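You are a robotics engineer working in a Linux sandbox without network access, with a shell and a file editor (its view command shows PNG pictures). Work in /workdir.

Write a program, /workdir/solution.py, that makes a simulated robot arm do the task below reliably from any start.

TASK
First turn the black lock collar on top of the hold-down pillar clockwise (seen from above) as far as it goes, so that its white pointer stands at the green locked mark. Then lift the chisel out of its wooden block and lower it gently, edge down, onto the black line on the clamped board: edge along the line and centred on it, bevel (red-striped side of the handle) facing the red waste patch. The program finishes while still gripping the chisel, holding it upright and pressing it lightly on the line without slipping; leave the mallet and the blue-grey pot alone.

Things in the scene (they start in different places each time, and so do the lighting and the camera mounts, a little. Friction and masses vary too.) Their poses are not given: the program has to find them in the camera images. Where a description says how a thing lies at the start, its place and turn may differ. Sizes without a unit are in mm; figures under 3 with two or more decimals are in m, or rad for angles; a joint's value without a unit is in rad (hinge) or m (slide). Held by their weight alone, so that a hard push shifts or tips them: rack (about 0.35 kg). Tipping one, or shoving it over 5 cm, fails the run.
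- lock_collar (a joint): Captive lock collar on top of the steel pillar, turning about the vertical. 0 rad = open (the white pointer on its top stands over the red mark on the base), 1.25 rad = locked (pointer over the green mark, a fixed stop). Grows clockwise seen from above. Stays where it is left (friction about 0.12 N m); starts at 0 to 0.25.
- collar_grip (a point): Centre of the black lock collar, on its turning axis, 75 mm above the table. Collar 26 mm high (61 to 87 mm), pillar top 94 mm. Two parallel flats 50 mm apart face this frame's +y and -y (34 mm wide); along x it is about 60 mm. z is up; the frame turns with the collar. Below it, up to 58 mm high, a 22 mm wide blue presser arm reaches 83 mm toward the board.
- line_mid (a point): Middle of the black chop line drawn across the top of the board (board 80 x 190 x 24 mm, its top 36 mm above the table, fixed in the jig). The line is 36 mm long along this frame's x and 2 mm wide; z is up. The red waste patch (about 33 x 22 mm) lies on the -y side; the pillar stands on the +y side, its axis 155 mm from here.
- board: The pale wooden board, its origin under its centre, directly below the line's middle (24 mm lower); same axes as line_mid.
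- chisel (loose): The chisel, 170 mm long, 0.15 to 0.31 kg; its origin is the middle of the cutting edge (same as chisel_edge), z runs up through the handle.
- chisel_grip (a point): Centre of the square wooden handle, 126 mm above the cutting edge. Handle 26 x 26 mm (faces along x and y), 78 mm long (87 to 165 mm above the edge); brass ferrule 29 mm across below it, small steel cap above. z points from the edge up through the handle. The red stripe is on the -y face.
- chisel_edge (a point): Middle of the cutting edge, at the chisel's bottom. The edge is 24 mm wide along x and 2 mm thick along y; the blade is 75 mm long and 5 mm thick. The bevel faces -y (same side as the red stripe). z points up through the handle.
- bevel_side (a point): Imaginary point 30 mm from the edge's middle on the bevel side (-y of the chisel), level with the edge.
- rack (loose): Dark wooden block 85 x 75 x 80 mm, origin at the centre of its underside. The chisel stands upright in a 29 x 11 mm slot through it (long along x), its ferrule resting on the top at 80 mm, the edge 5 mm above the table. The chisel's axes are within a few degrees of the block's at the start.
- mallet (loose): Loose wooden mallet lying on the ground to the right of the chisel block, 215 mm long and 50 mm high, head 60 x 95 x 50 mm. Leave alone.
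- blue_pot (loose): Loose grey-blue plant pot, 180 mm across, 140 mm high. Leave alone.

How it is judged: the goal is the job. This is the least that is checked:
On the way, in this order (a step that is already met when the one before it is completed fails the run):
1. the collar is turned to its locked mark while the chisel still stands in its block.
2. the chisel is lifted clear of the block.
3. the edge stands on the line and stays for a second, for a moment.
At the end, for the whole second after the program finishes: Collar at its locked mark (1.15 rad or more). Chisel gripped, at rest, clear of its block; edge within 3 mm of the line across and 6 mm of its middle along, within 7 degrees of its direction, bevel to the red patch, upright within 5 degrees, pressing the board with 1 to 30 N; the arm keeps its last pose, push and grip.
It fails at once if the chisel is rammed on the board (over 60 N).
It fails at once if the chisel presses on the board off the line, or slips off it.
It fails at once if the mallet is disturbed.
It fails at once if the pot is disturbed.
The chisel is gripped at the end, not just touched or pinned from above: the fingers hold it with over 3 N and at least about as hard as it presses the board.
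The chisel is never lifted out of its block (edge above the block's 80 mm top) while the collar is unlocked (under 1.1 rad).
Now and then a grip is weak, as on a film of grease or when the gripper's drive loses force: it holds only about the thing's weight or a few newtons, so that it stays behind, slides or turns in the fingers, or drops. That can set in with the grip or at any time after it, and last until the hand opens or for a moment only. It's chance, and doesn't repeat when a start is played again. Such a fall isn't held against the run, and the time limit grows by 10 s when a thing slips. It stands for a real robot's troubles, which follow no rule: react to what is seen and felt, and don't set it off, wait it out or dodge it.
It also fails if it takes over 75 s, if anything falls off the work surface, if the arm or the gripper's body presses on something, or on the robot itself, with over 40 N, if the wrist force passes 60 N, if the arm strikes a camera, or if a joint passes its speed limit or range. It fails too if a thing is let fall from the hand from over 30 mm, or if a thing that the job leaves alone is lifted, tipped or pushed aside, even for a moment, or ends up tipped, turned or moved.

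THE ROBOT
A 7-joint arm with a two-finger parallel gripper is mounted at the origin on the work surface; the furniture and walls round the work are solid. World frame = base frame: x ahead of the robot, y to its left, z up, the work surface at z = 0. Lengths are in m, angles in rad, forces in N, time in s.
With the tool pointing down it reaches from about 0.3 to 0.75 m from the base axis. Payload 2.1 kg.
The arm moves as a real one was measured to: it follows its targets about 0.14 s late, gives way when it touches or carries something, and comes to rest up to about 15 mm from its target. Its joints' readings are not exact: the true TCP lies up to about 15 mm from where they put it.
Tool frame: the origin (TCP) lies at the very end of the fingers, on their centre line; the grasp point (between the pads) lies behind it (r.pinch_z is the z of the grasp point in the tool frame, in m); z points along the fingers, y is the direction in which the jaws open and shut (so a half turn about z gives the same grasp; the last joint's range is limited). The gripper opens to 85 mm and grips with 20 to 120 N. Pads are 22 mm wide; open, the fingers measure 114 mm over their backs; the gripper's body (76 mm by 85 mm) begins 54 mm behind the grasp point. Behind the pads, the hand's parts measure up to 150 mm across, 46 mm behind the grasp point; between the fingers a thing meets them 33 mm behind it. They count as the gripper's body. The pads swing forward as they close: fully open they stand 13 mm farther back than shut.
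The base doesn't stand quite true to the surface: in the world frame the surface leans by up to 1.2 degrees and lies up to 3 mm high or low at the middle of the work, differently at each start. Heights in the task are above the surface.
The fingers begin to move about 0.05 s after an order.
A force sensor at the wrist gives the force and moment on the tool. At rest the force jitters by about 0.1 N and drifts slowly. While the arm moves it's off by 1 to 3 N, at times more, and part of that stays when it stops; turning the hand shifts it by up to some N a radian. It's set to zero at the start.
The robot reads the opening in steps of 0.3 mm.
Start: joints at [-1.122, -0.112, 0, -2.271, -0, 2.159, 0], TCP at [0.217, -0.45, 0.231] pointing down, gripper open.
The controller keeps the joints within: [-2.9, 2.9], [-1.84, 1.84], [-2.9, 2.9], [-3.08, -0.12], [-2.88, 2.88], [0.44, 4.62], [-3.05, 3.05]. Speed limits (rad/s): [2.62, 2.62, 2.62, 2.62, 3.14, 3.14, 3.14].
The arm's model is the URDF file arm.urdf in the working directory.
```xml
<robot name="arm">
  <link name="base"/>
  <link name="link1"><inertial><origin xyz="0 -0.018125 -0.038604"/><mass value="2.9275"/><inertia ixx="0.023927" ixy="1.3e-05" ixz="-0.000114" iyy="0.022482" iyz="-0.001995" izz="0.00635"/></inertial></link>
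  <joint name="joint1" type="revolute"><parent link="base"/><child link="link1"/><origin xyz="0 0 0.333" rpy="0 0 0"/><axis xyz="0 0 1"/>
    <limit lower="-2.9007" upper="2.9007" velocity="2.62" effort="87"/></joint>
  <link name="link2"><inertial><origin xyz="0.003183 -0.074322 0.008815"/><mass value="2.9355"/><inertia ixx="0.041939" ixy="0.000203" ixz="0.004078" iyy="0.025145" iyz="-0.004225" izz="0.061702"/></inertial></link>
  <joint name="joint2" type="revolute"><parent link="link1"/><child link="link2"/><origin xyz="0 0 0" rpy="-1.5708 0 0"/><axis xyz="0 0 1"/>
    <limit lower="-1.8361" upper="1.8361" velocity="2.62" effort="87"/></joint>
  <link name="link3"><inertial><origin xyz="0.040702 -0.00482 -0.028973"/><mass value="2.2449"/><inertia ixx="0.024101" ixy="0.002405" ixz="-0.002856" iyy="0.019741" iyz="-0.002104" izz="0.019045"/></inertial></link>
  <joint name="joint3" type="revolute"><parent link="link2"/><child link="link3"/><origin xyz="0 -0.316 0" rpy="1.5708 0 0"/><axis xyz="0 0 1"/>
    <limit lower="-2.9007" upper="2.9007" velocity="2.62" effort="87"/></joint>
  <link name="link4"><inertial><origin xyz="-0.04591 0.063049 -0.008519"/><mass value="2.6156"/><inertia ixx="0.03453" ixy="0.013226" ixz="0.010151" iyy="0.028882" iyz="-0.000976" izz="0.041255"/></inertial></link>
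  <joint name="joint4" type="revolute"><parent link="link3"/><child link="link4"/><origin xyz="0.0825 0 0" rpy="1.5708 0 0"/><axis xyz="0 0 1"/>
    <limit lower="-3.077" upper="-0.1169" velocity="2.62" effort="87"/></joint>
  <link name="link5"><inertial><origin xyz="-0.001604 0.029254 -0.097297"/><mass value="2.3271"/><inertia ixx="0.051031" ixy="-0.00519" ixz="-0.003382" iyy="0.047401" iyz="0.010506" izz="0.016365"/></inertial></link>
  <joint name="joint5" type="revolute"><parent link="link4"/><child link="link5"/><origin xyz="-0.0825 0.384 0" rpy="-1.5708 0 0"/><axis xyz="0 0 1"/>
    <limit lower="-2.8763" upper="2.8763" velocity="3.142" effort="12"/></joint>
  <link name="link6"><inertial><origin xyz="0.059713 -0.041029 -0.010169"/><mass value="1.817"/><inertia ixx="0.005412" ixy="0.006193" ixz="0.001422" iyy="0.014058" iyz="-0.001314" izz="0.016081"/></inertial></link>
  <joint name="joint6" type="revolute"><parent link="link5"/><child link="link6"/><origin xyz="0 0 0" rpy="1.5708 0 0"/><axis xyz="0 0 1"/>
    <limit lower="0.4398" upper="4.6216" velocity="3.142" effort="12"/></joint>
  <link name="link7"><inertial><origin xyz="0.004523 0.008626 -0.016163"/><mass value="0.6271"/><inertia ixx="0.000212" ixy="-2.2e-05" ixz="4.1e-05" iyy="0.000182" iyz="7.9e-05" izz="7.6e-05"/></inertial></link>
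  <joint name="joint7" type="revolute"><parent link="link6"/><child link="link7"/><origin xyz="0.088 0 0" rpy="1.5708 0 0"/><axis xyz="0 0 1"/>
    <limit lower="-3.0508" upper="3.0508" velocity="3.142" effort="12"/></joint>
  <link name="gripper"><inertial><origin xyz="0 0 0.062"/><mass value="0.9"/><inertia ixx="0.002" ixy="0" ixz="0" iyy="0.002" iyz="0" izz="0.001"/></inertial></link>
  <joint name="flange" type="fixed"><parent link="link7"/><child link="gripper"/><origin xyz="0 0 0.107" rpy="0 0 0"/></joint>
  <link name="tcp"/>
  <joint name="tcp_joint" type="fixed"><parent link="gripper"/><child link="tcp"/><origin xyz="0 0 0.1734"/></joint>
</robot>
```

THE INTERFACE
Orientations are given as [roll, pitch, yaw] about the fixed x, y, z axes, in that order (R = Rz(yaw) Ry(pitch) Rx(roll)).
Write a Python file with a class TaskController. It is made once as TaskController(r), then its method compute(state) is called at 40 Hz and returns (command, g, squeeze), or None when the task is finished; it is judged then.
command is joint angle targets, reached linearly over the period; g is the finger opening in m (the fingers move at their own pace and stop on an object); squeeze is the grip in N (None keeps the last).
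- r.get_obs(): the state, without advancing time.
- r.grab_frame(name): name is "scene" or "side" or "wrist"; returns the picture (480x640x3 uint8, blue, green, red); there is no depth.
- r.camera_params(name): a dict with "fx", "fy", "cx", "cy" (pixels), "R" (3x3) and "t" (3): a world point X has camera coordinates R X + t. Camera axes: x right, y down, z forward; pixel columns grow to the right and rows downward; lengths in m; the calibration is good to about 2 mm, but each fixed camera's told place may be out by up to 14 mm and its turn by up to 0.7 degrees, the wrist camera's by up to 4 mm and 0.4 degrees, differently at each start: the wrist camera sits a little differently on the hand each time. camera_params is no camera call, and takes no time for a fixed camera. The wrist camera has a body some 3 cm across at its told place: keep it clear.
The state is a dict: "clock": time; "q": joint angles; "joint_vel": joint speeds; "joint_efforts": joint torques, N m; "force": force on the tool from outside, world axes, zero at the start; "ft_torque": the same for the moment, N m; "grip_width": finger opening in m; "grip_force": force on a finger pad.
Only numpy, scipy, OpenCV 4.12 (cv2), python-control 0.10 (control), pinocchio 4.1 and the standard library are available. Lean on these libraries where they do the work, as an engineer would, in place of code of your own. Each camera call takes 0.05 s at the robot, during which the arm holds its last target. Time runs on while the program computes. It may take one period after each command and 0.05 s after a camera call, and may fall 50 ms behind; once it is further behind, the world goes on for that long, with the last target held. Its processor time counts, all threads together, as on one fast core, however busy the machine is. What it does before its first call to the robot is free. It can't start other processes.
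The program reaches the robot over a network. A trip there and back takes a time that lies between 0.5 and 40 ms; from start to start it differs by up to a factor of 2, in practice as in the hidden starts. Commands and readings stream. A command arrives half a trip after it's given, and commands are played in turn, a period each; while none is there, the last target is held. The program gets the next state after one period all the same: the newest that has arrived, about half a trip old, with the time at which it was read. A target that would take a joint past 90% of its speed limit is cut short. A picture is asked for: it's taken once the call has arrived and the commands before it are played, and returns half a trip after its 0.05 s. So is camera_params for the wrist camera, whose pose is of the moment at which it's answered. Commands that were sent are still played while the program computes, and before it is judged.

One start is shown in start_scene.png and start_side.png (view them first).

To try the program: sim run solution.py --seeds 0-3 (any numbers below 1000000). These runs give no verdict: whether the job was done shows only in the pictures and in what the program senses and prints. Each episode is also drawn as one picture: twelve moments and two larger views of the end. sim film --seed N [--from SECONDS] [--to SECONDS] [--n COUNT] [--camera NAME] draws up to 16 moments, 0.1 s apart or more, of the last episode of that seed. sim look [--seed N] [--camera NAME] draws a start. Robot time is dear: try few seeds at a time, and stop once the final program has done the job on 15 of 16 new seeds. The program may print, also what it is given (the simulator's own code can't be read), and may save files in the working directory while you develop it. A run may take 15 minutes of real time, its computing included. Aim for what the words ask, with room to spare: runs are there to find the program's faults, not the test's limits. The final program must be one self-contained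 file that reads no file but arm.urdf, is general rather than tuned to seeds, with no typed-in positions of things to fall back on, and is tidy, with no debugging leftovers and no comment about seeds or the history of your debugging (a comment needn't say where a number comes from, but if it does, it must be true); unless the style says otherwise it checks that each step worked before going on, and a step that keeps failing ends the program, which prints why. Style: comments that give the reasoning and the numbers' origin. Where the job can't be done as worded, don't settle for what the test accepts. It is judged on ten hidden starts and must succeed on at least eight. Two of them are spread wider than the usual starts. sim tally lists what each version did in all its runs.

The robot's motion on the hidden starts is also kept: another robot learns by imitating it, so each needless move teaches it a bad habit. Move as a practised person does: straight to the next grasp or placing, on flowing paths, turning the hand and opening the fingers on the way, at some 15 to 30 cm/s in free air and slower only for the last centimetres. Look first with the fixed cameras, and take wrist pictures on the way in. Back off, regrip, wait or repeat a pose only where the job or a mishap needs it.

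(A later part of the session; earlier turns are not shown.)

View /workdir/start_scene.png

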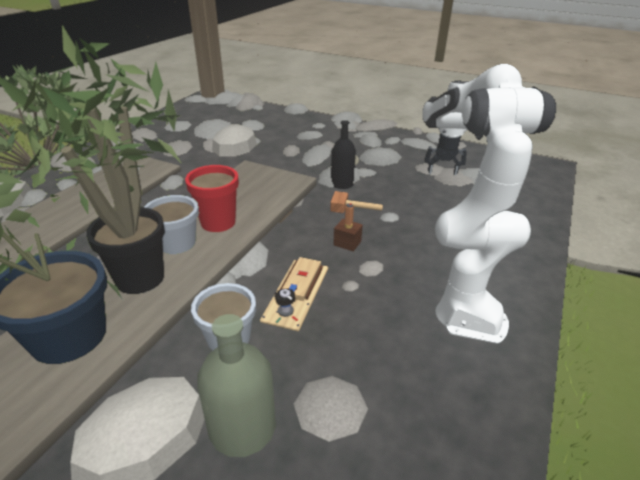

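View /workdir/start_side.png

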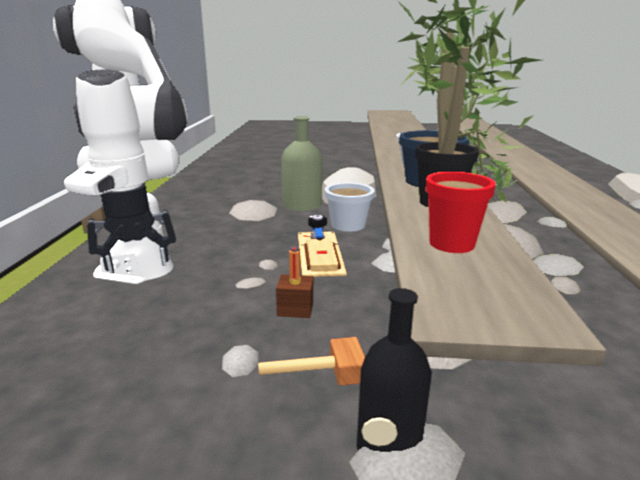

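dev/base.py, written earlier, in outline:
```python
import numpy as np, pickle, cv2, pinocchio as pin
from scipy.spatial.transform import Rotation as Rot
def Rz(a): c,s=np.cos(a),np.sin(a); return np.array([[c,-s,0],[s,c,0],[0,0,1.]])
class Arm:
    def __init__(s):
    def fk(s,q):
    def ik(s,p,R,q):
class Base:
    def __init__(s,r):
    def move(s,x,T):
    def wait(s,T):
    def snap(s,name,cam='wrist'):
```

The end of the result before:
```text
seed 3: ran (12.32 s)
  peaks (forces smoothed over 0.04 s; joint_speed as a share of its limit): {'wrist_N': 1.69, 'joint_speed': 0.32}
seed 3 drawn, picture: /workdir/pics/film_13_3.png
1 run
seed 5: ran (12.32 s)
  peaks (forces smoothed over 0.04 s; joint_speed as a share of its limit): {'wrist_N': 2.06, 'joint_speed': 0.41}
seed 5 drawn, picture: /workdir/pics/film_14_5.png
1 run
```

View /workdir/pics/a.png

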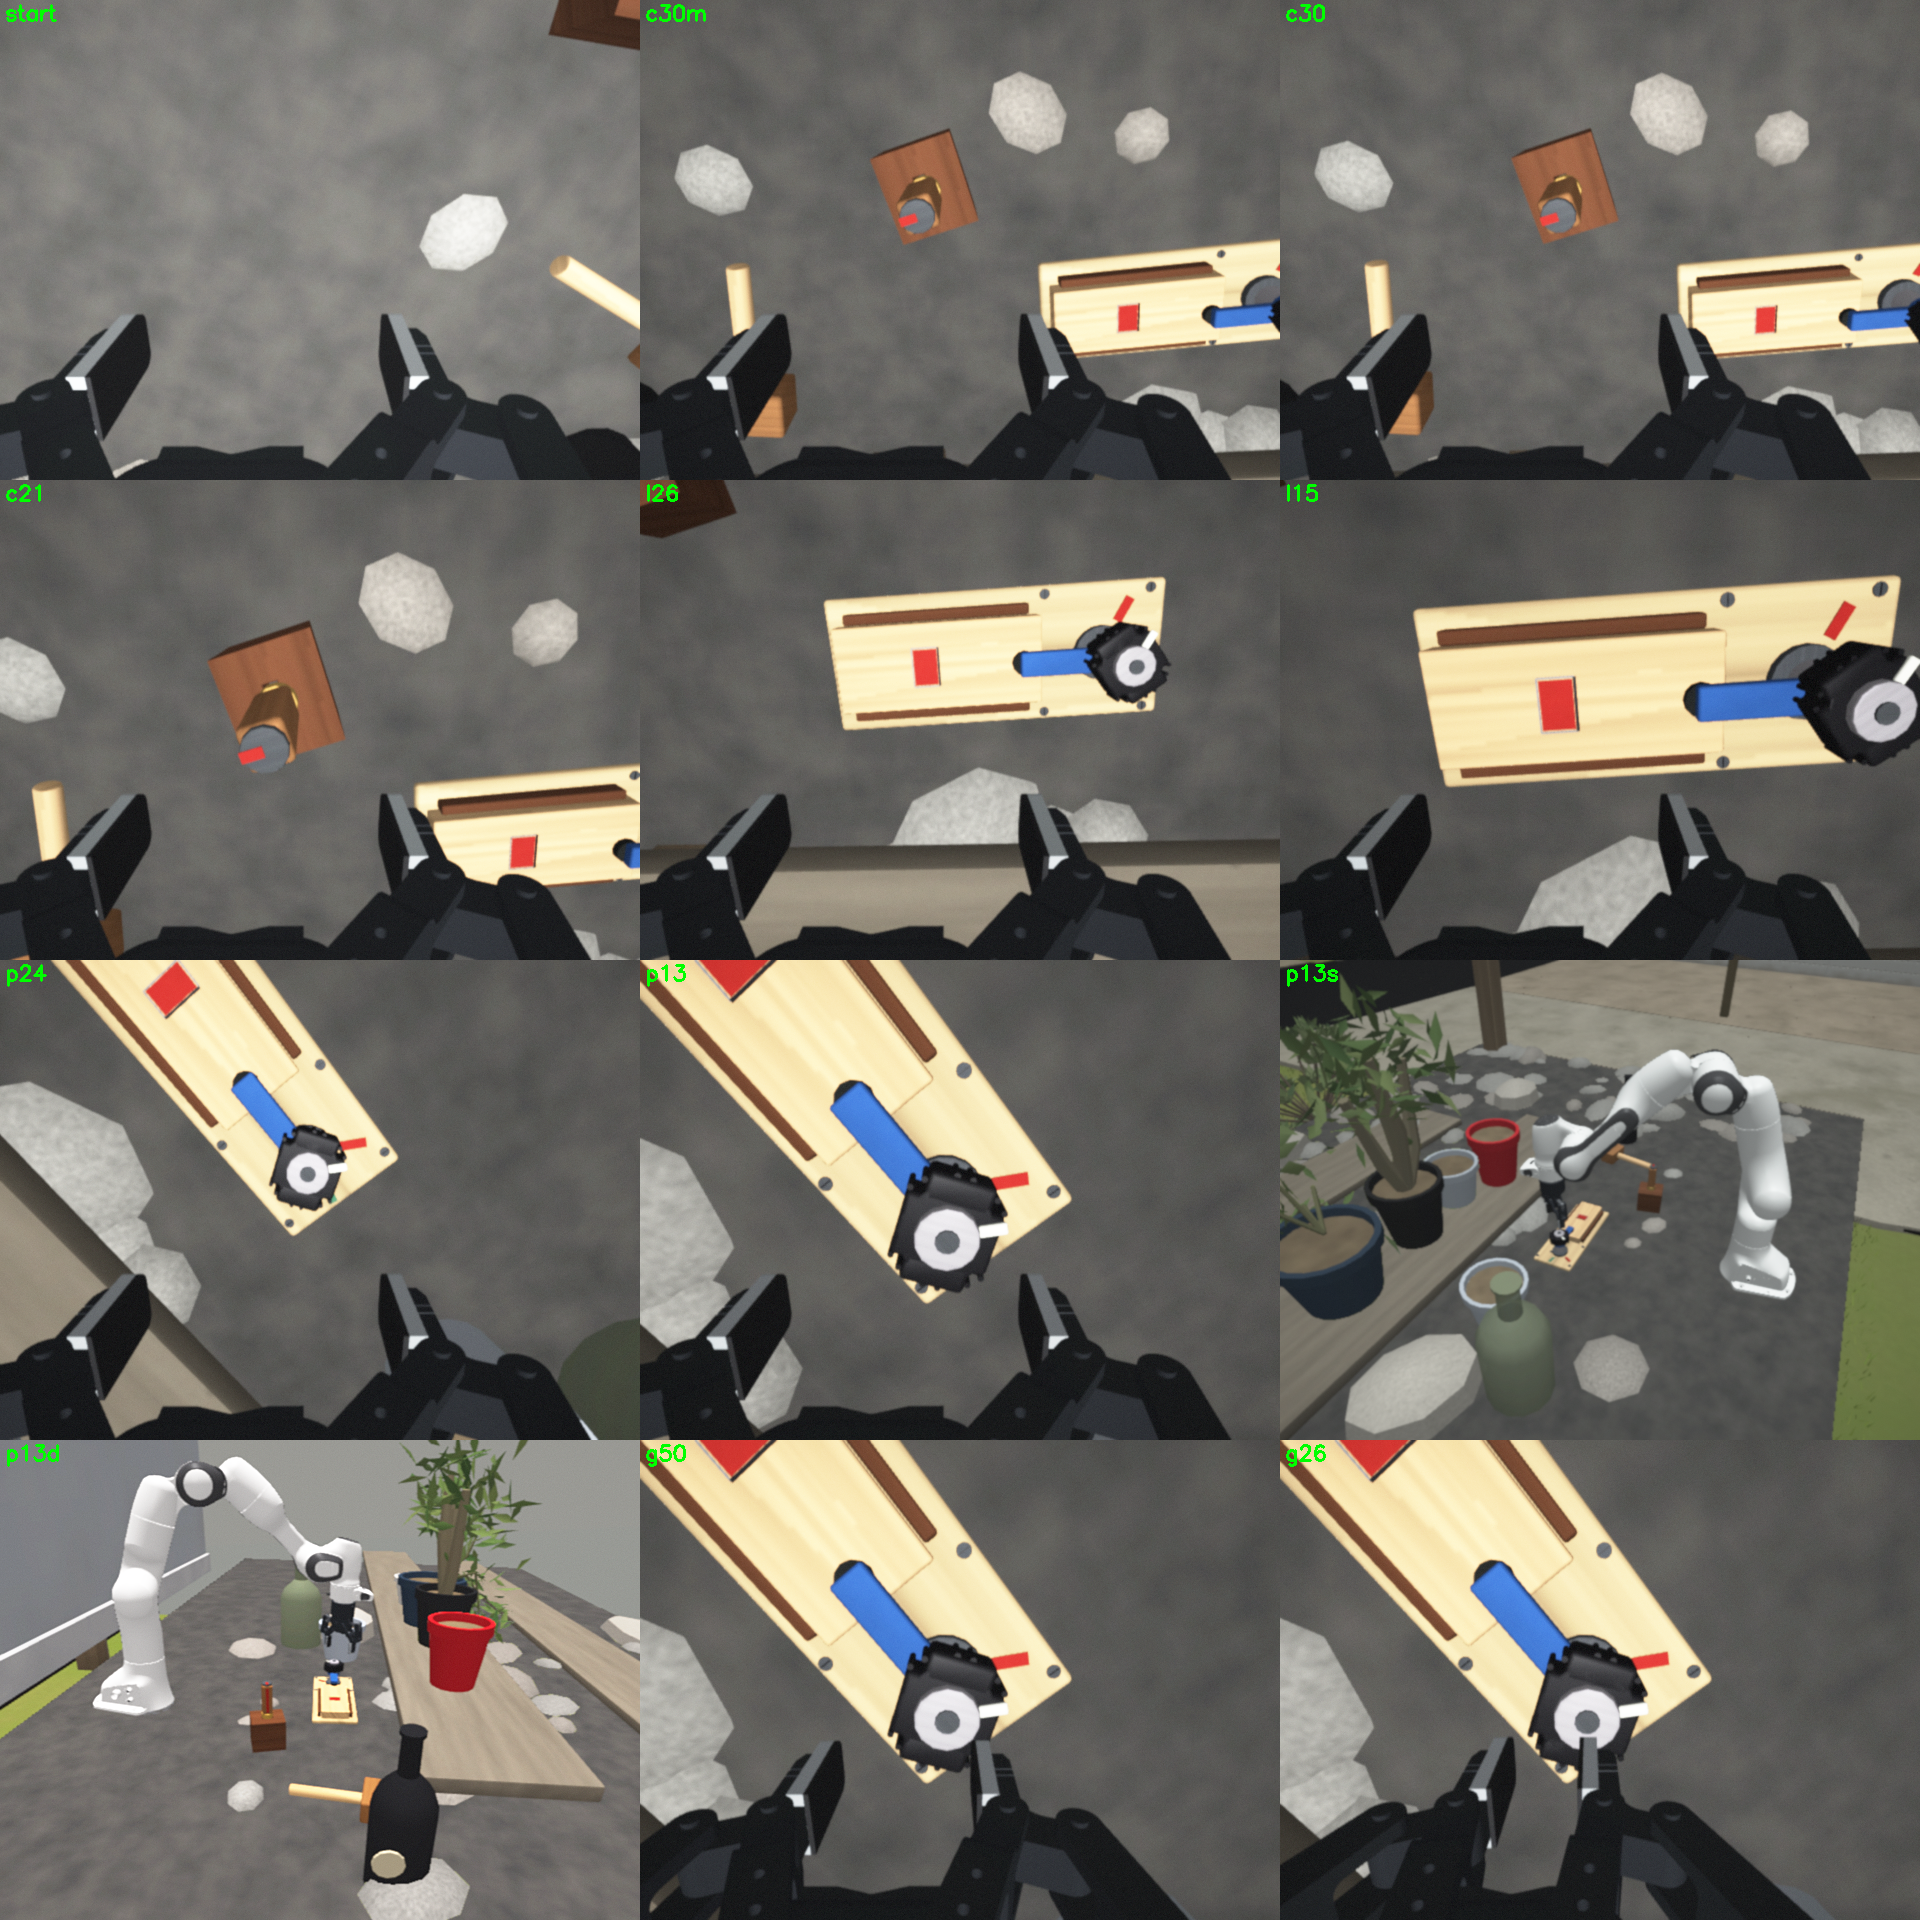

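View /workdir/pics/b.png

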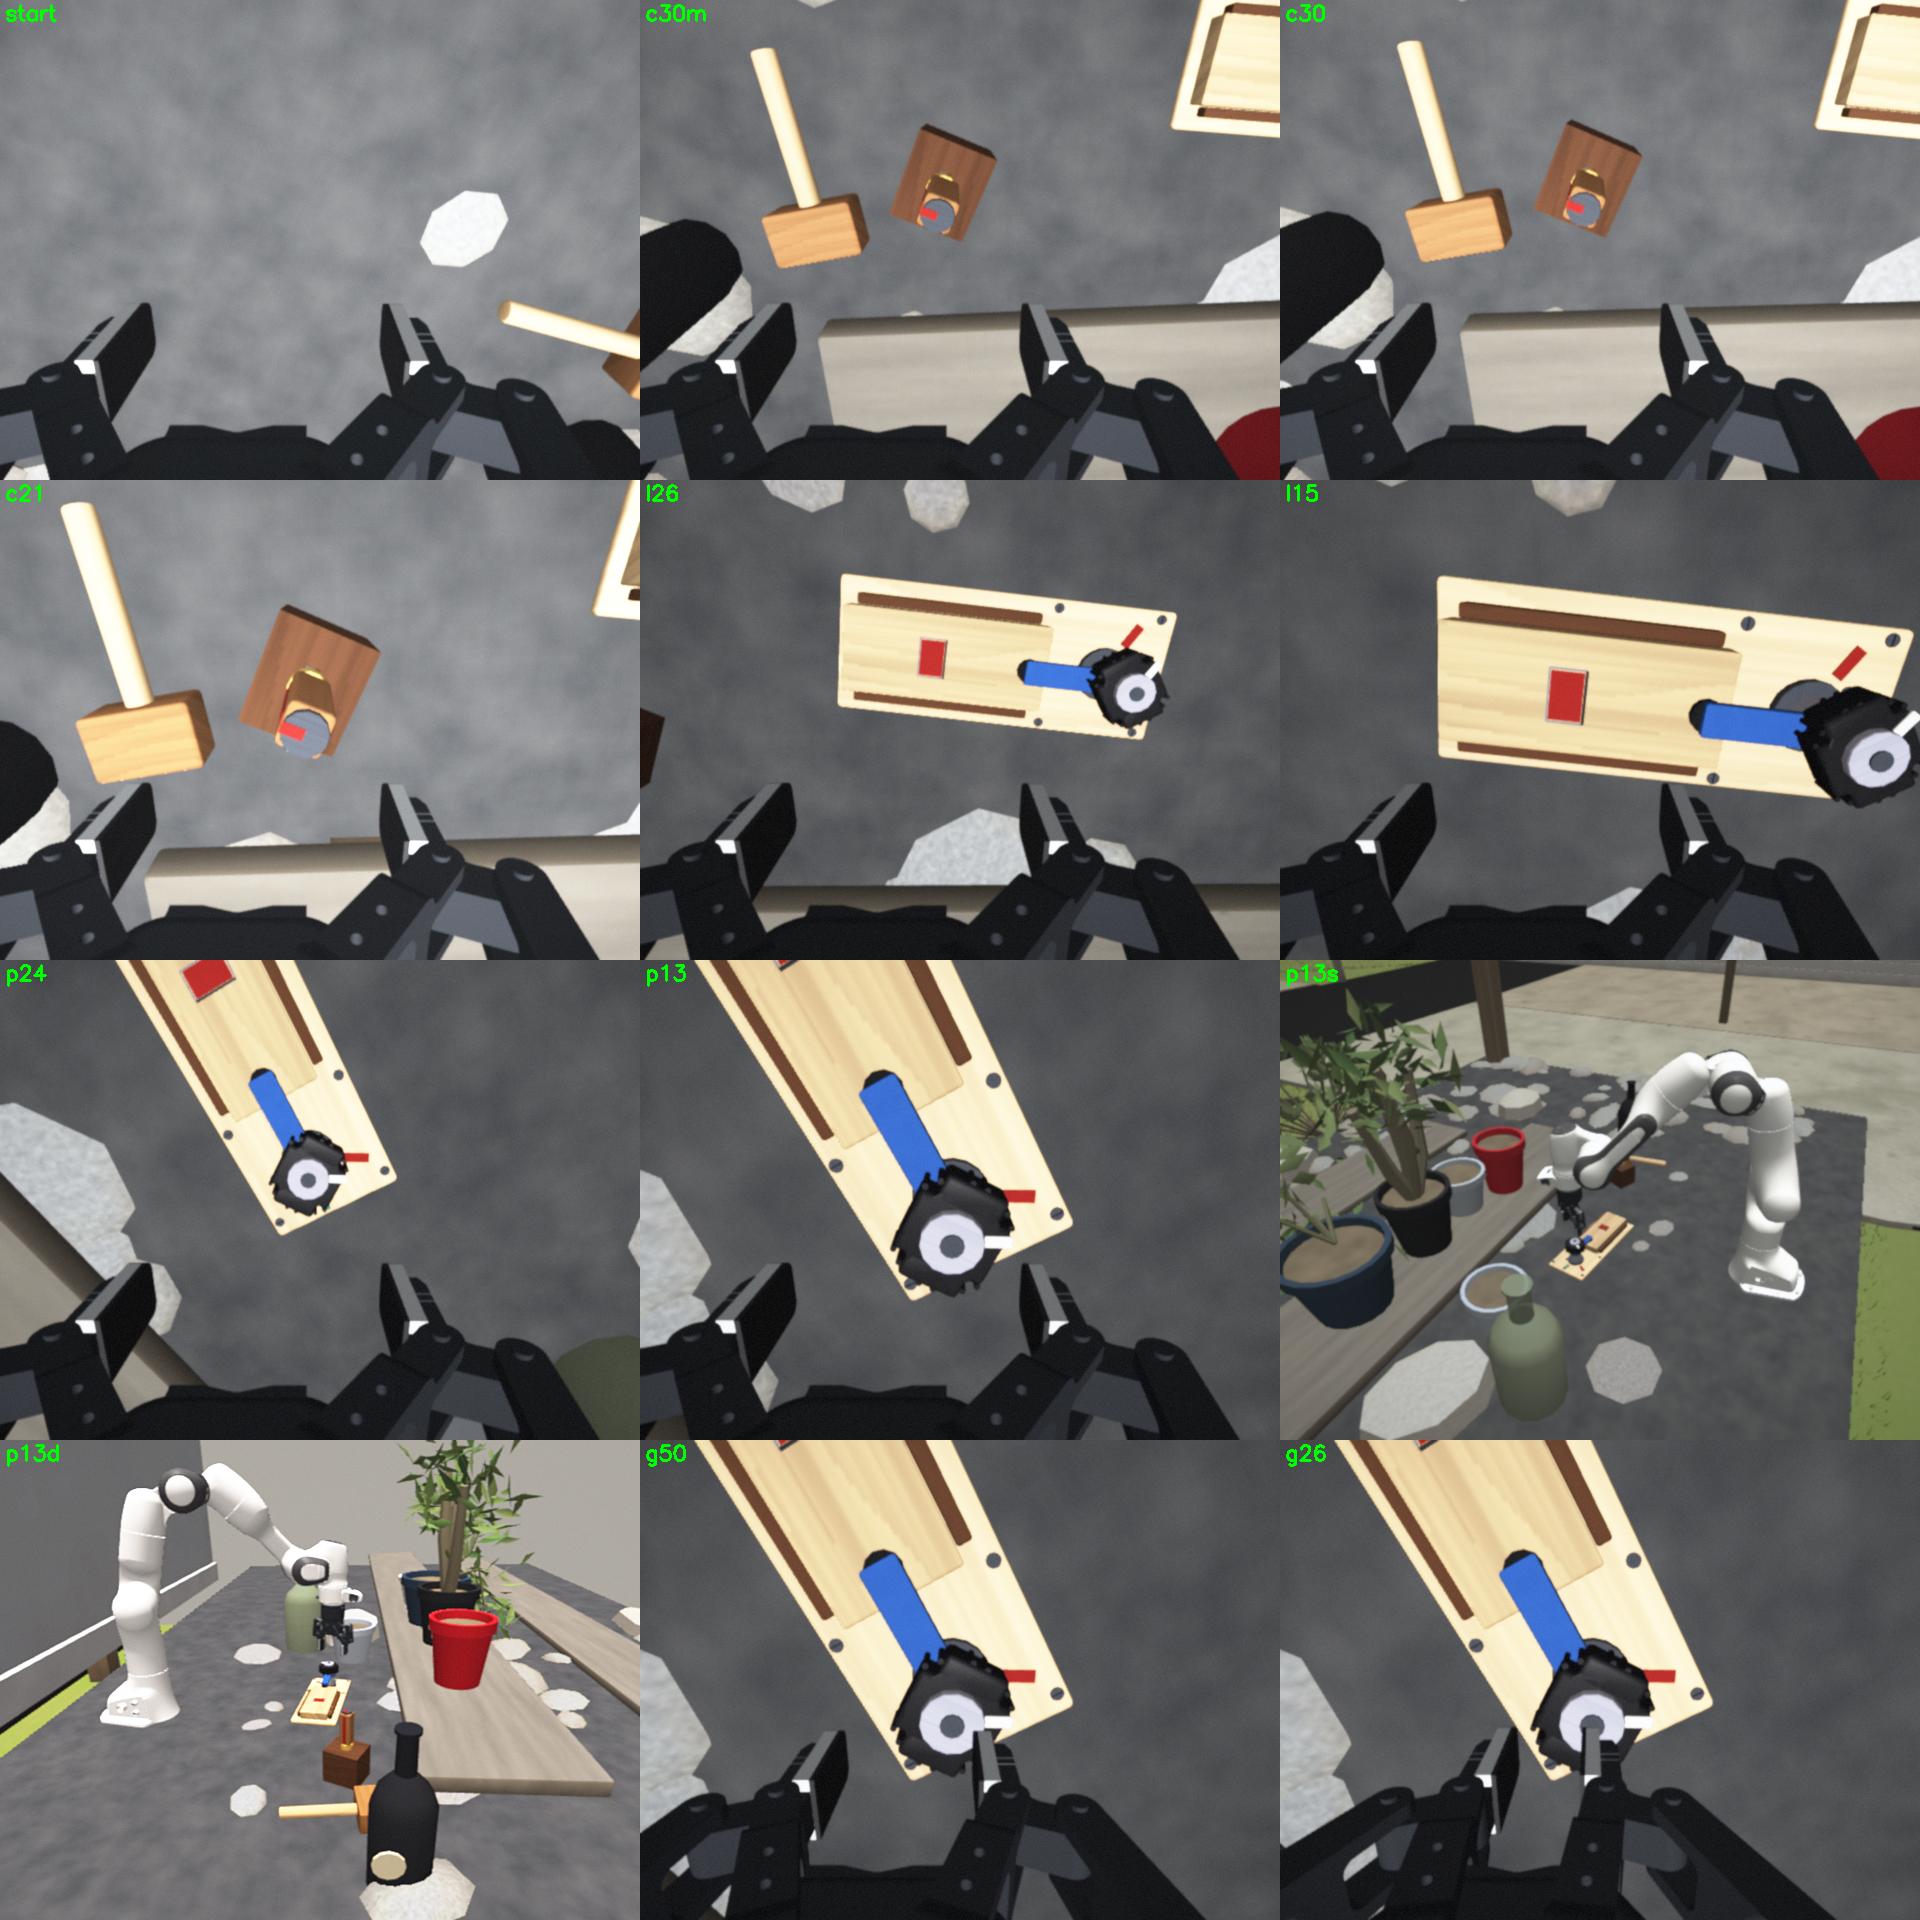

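```bash
cd /workdir; cat > dev/r2.py <<'E'
import pickle,cv2,numpy as np,sys
sys.path.insert(0,'dev'); from base import *
np.set_printoptions(precision=4,suppress=True,linewidth=160)
def rect(img,c,z,ctr,h,n=640):
    s=2*h/n
    K=np.array([[c['fx'],0,c['cx']],[0,c['fy'],c['cy']],[0,0,1]]);R=np.array(c['R']);t=np.array(c['t'])
    A=np.array([[s,0,ctr[0]-h],[0,-s,ctr[1]+h],[0,0,z]])
    H=K@(R@A+np.outer(t,[0,0,1]))
    return cv2.warpPerspective(img,H,(n,n),flags=cv2.WARP_INVERSE_MAP|cv2.INTER_CUBIC)
arm=Arm(); rows=[]
for tag,(L,P,C) in {'0.458391':((.568,.04),(.562,.195),(.397,-.18)),'0.485184':((.512,.04),(.532,.193),(.60,-.32))}.items():
    d=pickle.load(open(f'data/p1_{tag}.pkl','rb')); p={x['name']:x for x in d['pics']}
    a=rect(p['p13']['im'],p['p13']['cam'],.087,P,.064); a=(255*(a/255.)**.5).astype(np.uint8)
    rows.append(np.hstack([a,rect(p['l15']['im'],p['l15']['cam'],.036,L,.064),rect(p['c21']['im'],p['c21']['cam'],.168,C,.064)]))
    for x in d['pics']:
        if x['cam']['fx']>400: continue
        T=arm.fk(x['d']['q']); Tc=np.eye(4); Tc[:3,:3]=x['cam']['R']; Tc[:3,3]=x['cam']['t']
        M=np.linalg.inv(Tc@T)
        print(x['name'],[round(x[k]['clock'],4) for k in 'abd'],'err',(T[:3,3]-x['x'][:3])*1000,pin.log3(T[:3,:3]@(Rz(x['x'][3])@DOWN).T),M[:3,3],x['d']['grip_width'],x['d']['force'])
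    print(M)
    for st,q,x,g in d['log'][:130:5]: print(round(st['clock'],3),(np.array(st['q'])-q)*1000, (arm.fk(st['q'])[:3,3]-x[:3])*1000,st['force'])
cv2.imwrite('pics/r.png',np.vstack(rows))
E
python3 dev/r2.py
```

View /workdir/pics/r.png

```text
start [0.0, 0.05, 0.05] err [-0.0078  0.0088 -0.0211] [-0.0002 -0.0001  0.    ] [-0.0823 -0.0174 -0.1431] 0.085525 [ 0.0496 -0.0901  0.1651]
c30m [1.65, 1.7, 1.7] err [ 1.934   1.1509 -7.672 ] [-0.0058  0.002  -0.0231] [-0.0823 -0.0174 -0.1431] 0.08497500000000001 [0.1637 0.4916 0.4211]
c30 [2.2, 2.2583, 2.2583] err [ 1.3537 -0.4656 -7.1769] [-0.0044  0.0012 -0.0142] [-0.0823 -0.0174 -0.1431] 0.08497500000000001 [-0.0961 -0.0466 -0.4628]
c21 [3.4583, 3.5083, 3.5083] err [-1.3472  0.664  -3.2891] [ 0.0017  0.0119 -0.0139] [-0.0823 -0.0174 -0.1431] 0.08497500000000001 [-0.1921 -0.0901 -0.1615]
l26 [5.2833, 5.3333, 5.3333] err [-1.7664 -1.0029 -4.3139] [ 0.0009 -0.0061  0.0136] [-0.0823 -0.0174 -0.1431] 0.08497500000000001 [-0.0163  0.1846 -0.2472]
l15 [6.5333, 6.5833, 6.5833] err [ 0.1747 -0.649  -7.7949] [0.0011 0.0122 0.0135] [-0.0823 -0.0174 -0.1431] 0.08497500000000001 [-0.1758  0.0449 -0.0371]
p24 [8.3583, 8.4083, 8.4083] err [ 0.5282  0.9967 -5.6876] [ 0.0026 -0.0035 -0.0143] [-0.0823 -0.0174 -0.1431] 0.08497500000000001 [-0.1375 -0.3542 -0.289 ]
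p13 [9.6083, 9.6667, 9.6667] err [-0.1812  0.9073 -7.9088] [-0.0015  0.0114 -0.0142] [-0.0822 -0.0174 -0.1431] 0.08497500000000001 [-0.2589 -0.118  -0.0276]
g50 [10.3417, 10.3917, 10.3917] err [-0.1532  0.9463 -7.8975] [-0.0015  0.0113 -0.0142] [-0.0823 -0.0174 -0.1431] 0.050050000000000004 [-0.3664 -0.0907 -0.0151]
g26 [10.9667, 11.0167, 11.0167] err [-0.1538  0.9085 -7.9088] [-0.0015  0.0113 -0.0142] [-0.0822 -0.0174 -0.1431] 0.026125000000000002 [-0.3139 -0.1006 -0.1026]
[[ 0.0005  0.9476  0.3196 -0.0822]
 [-1.      0.0008 -0.0007 -0.0174]
 [-0.001  -0.3196  0.9476 -0.1431]
 [ 0.      0.      0.      1.    ]]
0.0 [-0.0354 -0.164   0.     -0.2539  0.0394  0.3473 -0.0154] [-0.0067 -0.0101 -0.0026] [0. 0. 0.]
0.175 [-4.0132  3.8328  0.0089  2.9107  0.0184  1.173   3.9346] [-1.2842 -1.929  -0.4912] [-0.1421  0.0766  0.031 ]
0.3 [-21.0739  21.2646   0.3916  16.4658   0.0412   5.0444  21.317 ] [ -6.421  -10.176   -2.6513] [-0.7095  0.0029 -0.3409]
0.425 [-48.1346  55.7497   0.8173  41.2317  -0.0164  13.4542  44.8275] [-13.2579 -24.7575  -7.503 ] [-0.7526 -0.2999 -0.7965]
0.55 [-78.8021  96.4828   1.6491  66.7261   0.0049  22.7889  65.7175] [-19.3273 -40.6464 -14.2649] [-0.7433 -0.6694  0.5037]
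0.675 [-108.0283  123.1654    3.8183   79.6973   -0.0248   30.503    82.1622] [-23.1851 -53.0266 -18.9995] [-0.8454 -0.1576 -0.5054]
0.8 [-130.662   126.1403    7.4108   75.6091    0.0012   34.8688   92.536 ] [-24.2615 -59.4315 -20.0529] [-0.9939 -0.0054 -2.5089]
0.925 [-141.5219  107.0978   11.7252   57.1971    0.0049   35.1667   96.619 ] [-23.0817 -59.0767 -18.3591] [-0.4291 -0.1402 -0.2225]
1.05 [-137.0859   75.7215   15.4508   32.351    -0.0082   32.2779   95.2438] [-20.3663 -52.7882 -15.3985] [-0.1082  1.0624 -2.3454]
1.175 [-117.4153   45.0394   17.1755   10.617    -0.0216   27.6072   88.7056] [-16.3807 -42.3267 -12.2658] [0.993  0.6568 0.643 ]
1.3 [-87.3915  22.5837  17.2882  -6.4192  -0.0185  26.5502  76.7692] [-11.5459 -29.338  -10.5451] [ 0.3129 -0.0123  0.2361]
1.425 [-54.4816  10.9741  17.2724 -16.9615  -0.0274  27.2005  60.7384] [ -6.5697 -15.6778 -10.4109] [1.161  1.1007 0.9481]
1.55 [-26.5103   8.8299  17.2774 -16.4305   0.0114  24.8976  43.5339] [-1.3681 -4.6212 -9.4389] [ 0.6249 -0.3045 -0.3716]
1.725 [-11.0924   8.7221  17.2884 -11.6619  -0.0093  21.0408  26.0124] [ 2.0519  1.2361 -7.4847] [0.2763 0.1976 0.1806]
1.85 [-11.1048   8.7448  15.362  -10.9009  -0.0278  20.4653  19.1034] [ 1.843   0.4876 -7.1819] [-0.3418 -0.4135  0.0359]
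1.975 [-11.0744   8.7161  13.1614 -10.8899  -0.0224  20.3607  15.7874] [ 1.4698 -0.2818 -7.169 ] [-0.1234 -0.351  -0.0638]
2.1 [-11.1134   8.7145  12.6327 -10.9233   0.003   20.3374  14.9913] [ 1.362  -0.4749 -7.1852] [-0.3278 -0.1907 -0.1924]
2.283 [-11.0726   8.5807  12.6476 -10.5392   0.049   19.7771  14.8903] [ 1.3618 -0.4378 -6.9945] [-0.1581  0.0437 -0.3145]
2.408 [-11.1158   4.3318  12.6077   2.2708  -0.0096   2.7483  14.8703] [ 1.3455 -0.4824 -0.5892] [-0.1769 -0.087  -0.1271]
2.533 [-11.06    -9.6664  12.6367  36.0719  -0.0005 -46.0109  14.8569] [ 1.037  -0.3034 17.0908] [-0.166  -0.299   0.9135]
2.658 [-11.1034 -32.1001  12.6409  62.5578  -0.016  -92.7444  14.9047] [ 0.5777 -0.1492 34.8965] [0.6546 0.139  0.2498]
2.783 [-11.1319 -45.6928  12.6301  58.672    0.0248 -98.8385  14.8312] [ 0.56   -0.2058 38.03  ] [-0.1509 -0.9436  0.5168]
2.908 [-11.1209 -35.8943  12.6036  33.9365   0.0209 -67.7093  14.8852] [-0.3386  0.1603 24.9139] [-0.9166  0.0865 -2.1018]
3.033 [-11.0818  -9.8654  12.6152   9.5274  -0.0083 -25.63    14.8428] [-1.5921  0.7528  6.2729] [-0.6073 -0.529  -1.8183]
3.158 [-11.0883   6.8523  12.6361   2.1132  -0.0124  -7.7955  14.8658] [-1.8841  0.9102 -2.7298] [-0.4101  0.0729 -1.3165]
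3.283 [-11.0962   8.7052  12.6288   2.1426   0.0049  -5.5751  14.881 ] [-1.5151  0.7437 -3.3334] [-0.0656 -0.2006 -0.3035]
start [0.0, 0.05, 0.05] err [-0.007  -0.0168  0.0133] [-0.0002 -0.0001 -0.0001] [-0.0823 -0.0174 -0.1431] 0.085525 [-0.1705 -0.0353  0.09  ]
c30m [1.65, 1.7, 1.7] err [-2.8269  7.1302 -5.8621] [ 0.0018 -0.006  -0.0224] [-0.0823 -0.0174 -0.1431] 0.08497500000000001 [ 0.3678  0.2809 -0.153 ]
c30 [2.2, 2.2583, 2.2583] err [-1.0452  3.3073 -3.8255] [ 0.0006 -0.005  -0.0131] [-0.0823 -0.0174 -0.1431] 0.08497500000000001 [-0.1233 -0.2077 -0.1571]
c21 [3.4583, 3.5083, 3.5083] err [ 2.184   1.8293 -6.6238] [ 0.0078  0.0075 -0.0132] [-0.0823 -0.0174 -0.1431] 0.08497500000000001 [-0.1366 -0.3134 -0.0014]
l26 [5.2833, 5.3333, 5.3333] err [ 4.6485 -0.5629 -3.7181] [-0.0015  0.0144  0.0106] [-0.0823 -0.0174 -0.1431] 0.08497500000000001 [-0.0738 -0.2228 -0.1513]
l15 [6.5333, 6.5833, 6.5833] err [-0.742  -0.8442 -6.714 ] [-0.0004  0.0125  0.0106] [-0.0823 -0.0174 -0.1431] 0.08497500000000001 [-0.0602 -0.1383  0.0965]
p24 [8.3583, 8.4083, 8.4167] err [-3.4642 -0.9379 -3.0618] [ 0.0025 -0.0056 -0.0146] [-0.0823 -0.0174 -0.1431] 0.08497500000000001 [ 0.0127 -0.2546 -0.1574]
p13 [9.6167, 9.6667, 9.6667] err [-0.1501  0.4477 -7.6071] [-0.0027  0.0116 -0.0143] [-0.0823 -0.0174 -0.1431] 0.08497500000000001 [ 0.0743 -0.5445  0.2205]
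g50 [10.3417, 10.3917, 10.3917] err [-0.1147  0.466  -7.58  ] [-0.0026  0.0114 -0.0144] [-0.0823 -0.0174 -0.1431] 0.050050000000000004 [ 0.0497 -0.4736  0.1298]
g26 [10.9667, 11.0167, 11.0167] err [-0.1227  0.4737 -7.5885] [-0.0026  0.0114 -0.0144] [-0.0823 -0.0174 -0.1431] 0.026125000000000002 [-0.1541 -0.5368 -0.0194]
[[ 0.0006  0.9476  0.3195 -0.0823]
 [-1.      0.0009 -0.0007 -0.0174]
 [-0.001  -0.3195  0.9476 -0.1431]
 [ 0.      0.      0.      1.    ]]
0.0 [-0.0369 -0.1481  0.     -0.2229  0.0188  0.2775 -0.0055] [-0.0143 -0.0049 -0.0026] [0. 0. 0.]
0.175 [-5.7507 -0.6164 -0.0097 -2.0705 -0.0146  1.7064  2.3062] [-2.7419 -0.9545 -0.4803] [ 0.0649 -0.0974 -0.0039]
0.3 [-29.243   -3.338    0.3682 -10.9852   0.0298   7.9256  12.4322] [-13.8677  -4.6199  -2.6156] [-0.8286 -0.2411  0.0587]
0.425 [-64.4562 -11.9557   0.6539 -32.8479  -0.0087  21.2162  28.6346] [-31.4103  -9.4893  -7.0534] [-1.7726 -0.1193  0.2562]
0.55 [-99.0889 -32.7145   1.8371 -70.105   -0.0054  41.3858  46.4682] [-49.6646 -13.9369 -11.728 ] [-2.1216 -1.2213 -0.4487]
0.675 [-123.183   -67.695     4.5891 -116.3561    0.0247   57.615    68.5824] [-64.6103 -16.4744 -13.2982] [-0.5436  0.0477 -0.5598]
0.8 [-131.4012 -108.2873    7.9177 -165.4327    0.0064   71.1622   92.7854] [-74.0839 -17.014  -12.4368] [-0.3933  1.6283 -1.0518]
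0.925 [-123.9345 -144.2641   10.3354 -211.262    -0.0061   84.8733  113.3   ] [-77.5262 -15.471  -10.7317] [-1.946  -0.0079  1.8918]
1.05 [-104.9149 -166.8964   11.3082 -244.3947   -0.0336   96.9215  124.0151] [-74.5888 -12.119   -8.8869] [-2.7996  0.8404  0.7937]
1.175 [ -80.2628 -169.9759   11.5276 -254.2921    0.0283  102.5527  120.9298] [-65.1991  -7.5017  -7.2834] [0.0886 1.2263 2.5636]
1.3 [ -54.4505 -151.1392   11.5673 -233.2833   -0.0003   97.1544  104.4322] [-50.2544  -2.1221  -6.1213] [0.3038 2.2198 0.7567]
1.425 [ -30.8256 -112.7687   11.5561 -181.3142    0.0466   79.3574   78.7552] [-32.1909   3.1436  -5.5701] [ 1.3448 -0.9841  0.4909]
1.55 [ -12.6841  -65.7442   11.5717 -113.3503    0.0398   54.7017   51.4503] [-14.9779   6.8556  -5.5004] [ 1.4352  0.4379 -0.449 ]
1.725 [ -3.6041 -21.7362  11.5353 -48.6092   0.0231  31.1814  27.2889] [-2.0041  6.704  -5.8747] [ 0.5583 -0.3326  0.0252]
1.85 [ -3.6423 -13.4386   9.4043 -35.1393   0.0313  25.3571  20.0809] [-0.8017  4.478  -5.5257] [ 0.2745 -0.5254 -0.4706]
1.975 [ -3.5801 -12.9914   7.7837 -31.8315   0.0257  22.6354  17.2386] [-1.0834  3.4928 -4.4822] [-0.2154 -0.4879  0.2682]
2.1 [ -3.6123 -13.0067   7.5755 -30.4364  -0.0096  21.577   16.6443] [-1.0544  3.29   -3.8949] [-0.0049 -0.2995 -0.0311]
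2.283 [ -3.6054 -13.0192   7.5945 -29.8234   0.0384  20.918   16.5398] [-1.0451  3.3174 -3.6498] [-0.1263 -0.3091 -0.1949]
2.408 [ -3.5881 -13.8745   7.6353 -14.8499  -0.0071   5.0691  16.4926] [-1.0294  3.339   2.7319] [-0.2149 -0.3241 -0.0689]
2.533 [ -3.5653 -15.6593   7.6306  24.6877   0.002  -38.9792  16.4884] [-1.1177  3.4027 19.0485] [-0.2606 -0.48    0.8926]
2.658 [ -3.6146 -17.3524   7.6072  62.2777   0.0253 -79.3046  16.4766] [ 0.2958  2.6216 34.6118] [0.1671 0.1439 1.7075]
2.783 [ -3.6041 -16.5317   7.6242  66.4894   0.0286 -82.2077  16.494 ] [ 2.2759  1.6441 35.6496] [ 0.9467 -0.1284  1.3385]
2.908 [ -3.5857  -6.0308   7.6075  46.3042   0.0212 -55.3887  16.5126] [ 2.8236  1.4178 21.1207] [ 0.3429 -0.9374 -0.6931]
3.033 [ -3.588   10.2458   7.6142  22.8816   0.0194 -21.589   16.4077] [2.2675 1.7655 1.8949] [ 1.041  -0.7967 -1.5262]
3.158 [-3.5926 17.8735  7.5952 13.2603  0.0072 -7.7406 16.4067] [ 1.6997  2.0653 -6.6152] [ 0.0628 -0.9677 -0.6832]
3.283 [-3.5746 17.8837  7.6126 12.7926  0.032  -5.8464 16.4007] [ 2.028   1.9248 -6.6796] [-0.1781 -0.2552  0.1934]
```

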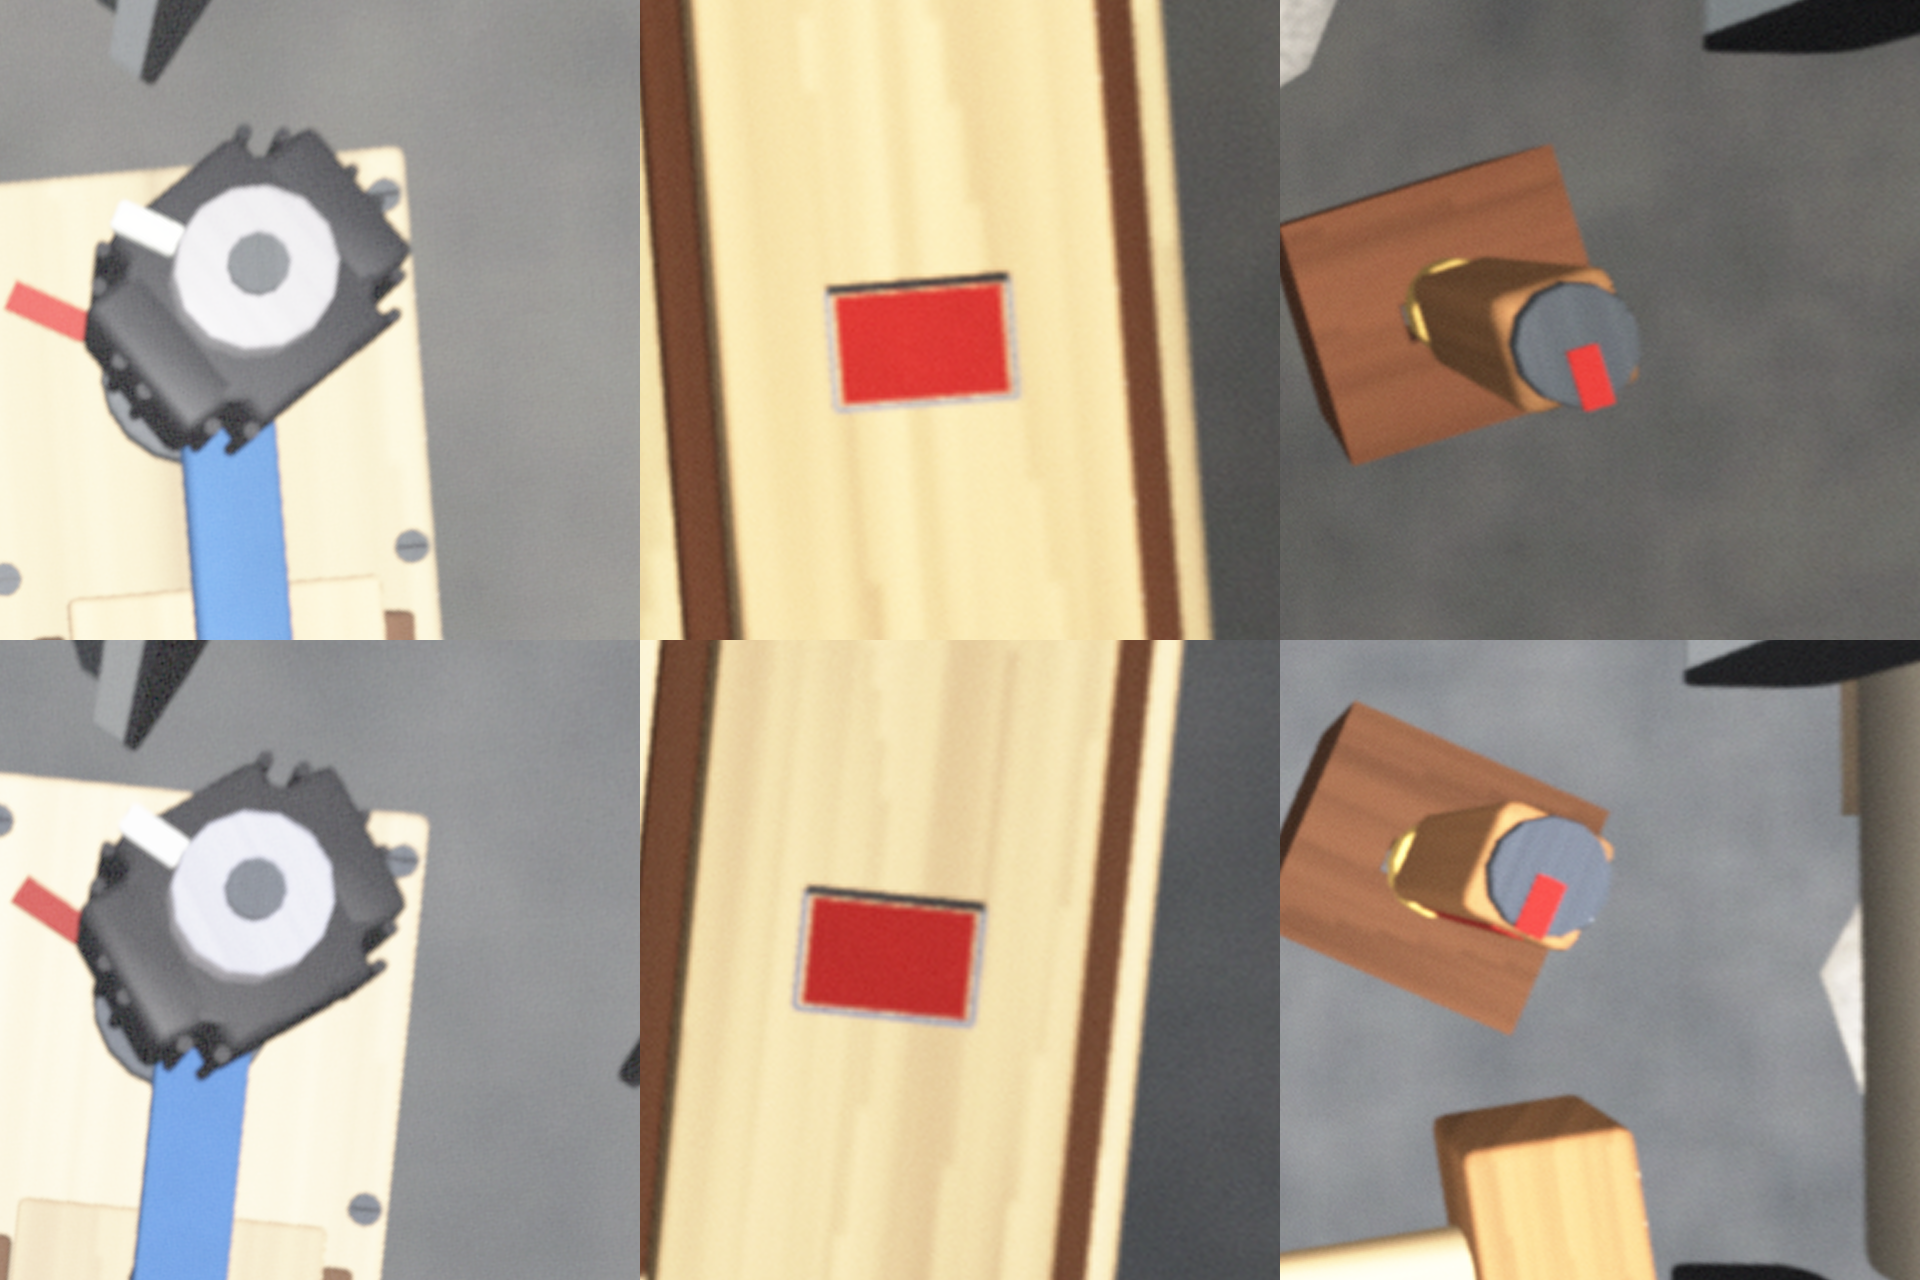

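```bash
cd /workdir; cat > dev/ident.py <<'E'
import pickle,cv2,numpy as np,sys
sys.path.insert(0,'dev'); from base import *
from scipy.signal import savgol_filter as sg
np.set_printoptions(precision=3,suppress=True,linewidth=160)
arm=Arm()
for tag in ['0.458391','0.485184']:
    L=pickle.load(open(f'data/p1_{tag}.pkl','rb'))['log']
    t=np.array([l[0]['clock'] for l in L]);q=np.array([l[0]['q'] for l in L]);v=np.array([l[0]['joint_vel'] for l in L]);tau=np.array([l[0]['joint_efforts'] for l in L]);qc=np.array([l[1] for l in L])
    a=np.gradient(sg(v,5,2,axis=0),t,axis=0)
    for sh in (1,2):
        e=np.roll(qc,sh,0)-q
        rows=[];y=[];ok=[]
        F=[]
        for i in range(3,len(t)):
            J=pin.computeFrameJacobian(arm.m,arm.d,q[i],arm.f,pin.LOCAL_WORLD_ALIGNED); J=J.copy()
            J[:3]+=np.cross(J[3:].T,arm.fk(q[i])[:3,2]*-0.1734).T
            g=pin.computeGeneralizedGravity(arm.m,arm.d,q[i]).copy()
            rows.append(np.c_[np.diag(e[i]),-np.diag(v[i]),J[:3].T@J[:3]@e[i],J[3:].T@J[3:]@e[i],-J[:3].T@J[:3]@v[i],-J[3:].T@J[3:]@v[i],np.eye(7)]); y.append(tau[i]-g)
            F.append(tau[i]-pin.rnea(arm.m,arm.d,q[i],v[i],a[i]))
        A=np.vstack(rows);y=np.concatenate(y);x=np.linalg.lstsq(A,y,rcond=None)[0]
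        print(sh,'Kq',x[:7],'Dq',x[7:14],'Kx',x[14:18],'b',x[18:],(A@x-y).reshape(-1,7).std(0))
    F=np.array(F); e=np.roll(qc,1,0)-q
    for j in (0,1,3,5,6):
        m=abs(v[3:,j])>.02; vv=v[3:,j][m]; A=np.c_[np.sign(vv),vv,a[3:,j][m],vv*0+1]
        x=np.linalg.lstsq(A,F[m,j],rcond=None)[0]; x2=np.linalg.lstsq(A,e[3:,j][m],rcond=None)[0]
        print(j,'fric',x,(A@x-F[m,j]).std().round(3),'err',x2,(A@x2-e[3:,j][m]).std().round(4))
E
python3 dev/ident.py
```

```text
1 Kq [  20.585   27.223   60.833   21.11  -221.506   20.973   11.208] Dq [ 4.132  5.535 22.133  4.91  -5.208  1.946  1.311] Kx [313.042  12.53   32.139   2.034] b [ 0.045 -0.651 -0.116 -0.025 -0.026 -0.048 -0.035] [0.181 0.222 0.176 0.175 0.047 0.071 0.069]
2 Kq [35.124 28.82  58.074 25.841 17.538 25.18   9.784] Dq [ 4.988  6.207 14.494  5.57  -2.195  2.047  0.953] Kx [396.96   14.976  35.125   1.948] b [-0.076 -0.38  -0.104 -0.166 -0.006 -0.045 -0.026] [0.142 0.1   0.134 0.074 0.032 0.038 0.036]
0 fric [ 0.312 -0.606  0.046  0.312] 0.241 err [0.006 0.129 0.01  0.006] 0.004
1 fric [ 1.361 -0.563  0.136 -1.521] 0.298 err [ 0.008  0.19   0.02  -0.013] 0.014
3 fric [ 0.874 -0.077  0.071  0.378] 0.123 err [0.008 0.182 0.01  0.001] 0.0152
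5 fric [ 0.345  0.043  0.047 -0.018] 0.045 err [ 0.014  0.125  0.009 -0.004] 0.0077
6 fric [ 0.388 -0.042  0.035  0.018] 0.039 err [ 0.016  0.14   0.004 -0.004] 0.0073
1 Kq [ 34.809  31.714  91.451  20.823 142.774  20.247   8.121] Dq [ 5.907  6.43  13.394  4.719  1.794  1.917  1.061] Kx [311.499  15.065  32.669   2.189] b [-0.602 -0.112 -0.324  0.102  0.012 -0.002 -0.015] [0.16  0.258 0.106 0.187 0.061 0.054 0.089]
2 Kq [49.699 33.482 72.211 25.719 21.991 24.766  9.282] Dq [ 6.214  6.72   5.053  5.502 -1.439  2.014  0.959] Kx [398.969  15.452  35.426   1.942] b [-0.641  0.124 -0.371  0.     0.009 -0.006 -0.019] [0.112 0.152 0.088 0.077 0.04  0.04  0.038]
0 fric [ 0.078 -0.527  0.124  0.078] 0.275 err [0.005 0.121 0.01  0.005] 0.0027
1 fric [ 1.389  0.279  0.203 -1.206] 0.293 err [ 0.008  0.204  0.019 -0.015] 0.0158
3 fric [0.881 0.038 0.112 0.558] 0.159 err [ 0.006  0.213  0.012 -0.001] 0.0192
5 fric [ 0.358 -0.012  0.047  0.029] 0.045 err [ 0.023  0.12   0.009 -0.007] 0.0081
6 fric [ 0.386 -0.035  0.028  0.023] 0.039 err [ 0.012  0.14   0.005 -0.007] 0.008
```

```bash
cd /workdir; cat > dev/armsim.py <<'E'
import pickle,numpy as np,sys
sys.path.insert(0,'dev'); from base import *
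KQ=np.array([40,30,50,25,35,25,10.]);DQ=np.array([4,6,5,5,3,2,1.]);KX=np.r_[[400.]*3,[15.]*3];DX=np.r_[[37.]*3,[2.]*3]
class Sim:
    def __init__(s,q,F,bias=0):
        s.a=Arm(); s.q=q.copy(); s.v=np.zeros(7); s.F=F; s.bias=bias; s.c=[q.copy()]*3; s.f=s.a.m.getFrameId('gripper'); s.lam=np.zeros(7); s.ext=np.zeros(3)
    def step(s,qc):
        s.c=s.c[1:]+[qc.copy()]; n=5; h=DT/n
        for k in range(n):
            u=(k+1)/n+.5; c=s.c[0]+(s.c[1]-s.c[0])*u if u<1 else s.c[1]+(s.c[2]-s.c[1])*(u-1)
            J=pin.computeFrameJacobian(s.a.m,s.a.d,s.q,s.f,pin.LOCAL_WORLD_ALIGNED)
            K=np.diag(KQ)+J.T@(KX[:,None]*J); D=np.diag(DQ)+J.T@(DX[:,None]*J)
            M=pin.crba(s.a.m,s.a.d,s.q); M=np.triu(M)+np.triu(M,1).T+np.diag([.15,.15,.15,.1,.05,.05,.035])
            Ai=np.linalg.inv(M+h*D); v0=Ai@(M@s.v+h*(K@(c-s.q)+s.bias+J[:3].T@s.ext))
            for it in range(8):
                for j in range(7):
                    vj=v0[j]+h*Ai[j]@s.lam; s.lam[j]=np.clip(s.lam[j]-vj/(h*Ai[j,j]),-s.F[j],s.F[j])
            s.v=v0+h*Ai@s.lam; s.q=s.q+h*s.v
if __name__=='__main__':
    from scipy.optimize import least_squares
    np.set_printoptions(precision=3,suppress=True,linewidth=160)
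    for tag in ['0.458391','0.485184']:
        L=pickle.load(open(f'data/p1_{tag}.pkl','rb'))['log'][:400]
        t=np.array([l[0]['clock'] for l in L]);q=np.array([l[0]['q'] for l in L]);qc=np.array([l[1] for l in L])
        def res(p):
            s=Sim(q[0],p[:7],p[7:]);o=[]
            for i in range(len(L)-1):
                for k in range(int(round((t[i+1]-t[i])/DT))-1): s.step(qc[i-1] if i else q[0])
                s.step(qc[i]); o.append(s.q-q[i+1])
            return np.ravel(o)
        p0=np.r_[.5,1.2,.8,.9,.4,.35,.38,np.zeros(7)]
        r=least_squares(lambda p:np.r_[res(p),(p-p0)*.01],p0,diff_step=None,x_scale=.3,max_nfev=6,jac='2-point')
        print(r.x,r.fun[:-14].reshape(-1,7).std(0)*1000)
E
time OMP_NUM_THREADS=1 python3 dev/armsim.py
```

```text
[ 1.105  1.596  0.847  1.093  0.4    0.433  0.439 -0.605  1.084 -0.047 -0.26   0.     0.029  0.025] [5.332 2.704 3.241 3.004 0.018 2.457 3.822]
[ 0.8    1.827  0.912  1.302  0.4    0.396  0.426 -0.783  1.296 -0.112 -0.342 -0.     0.023  0.024] [5.175 4.035 3.021 5.352 0.019 2.794 2.952]

real	1m35.232s
user	1m35.101s
sys	0m0.059s
```

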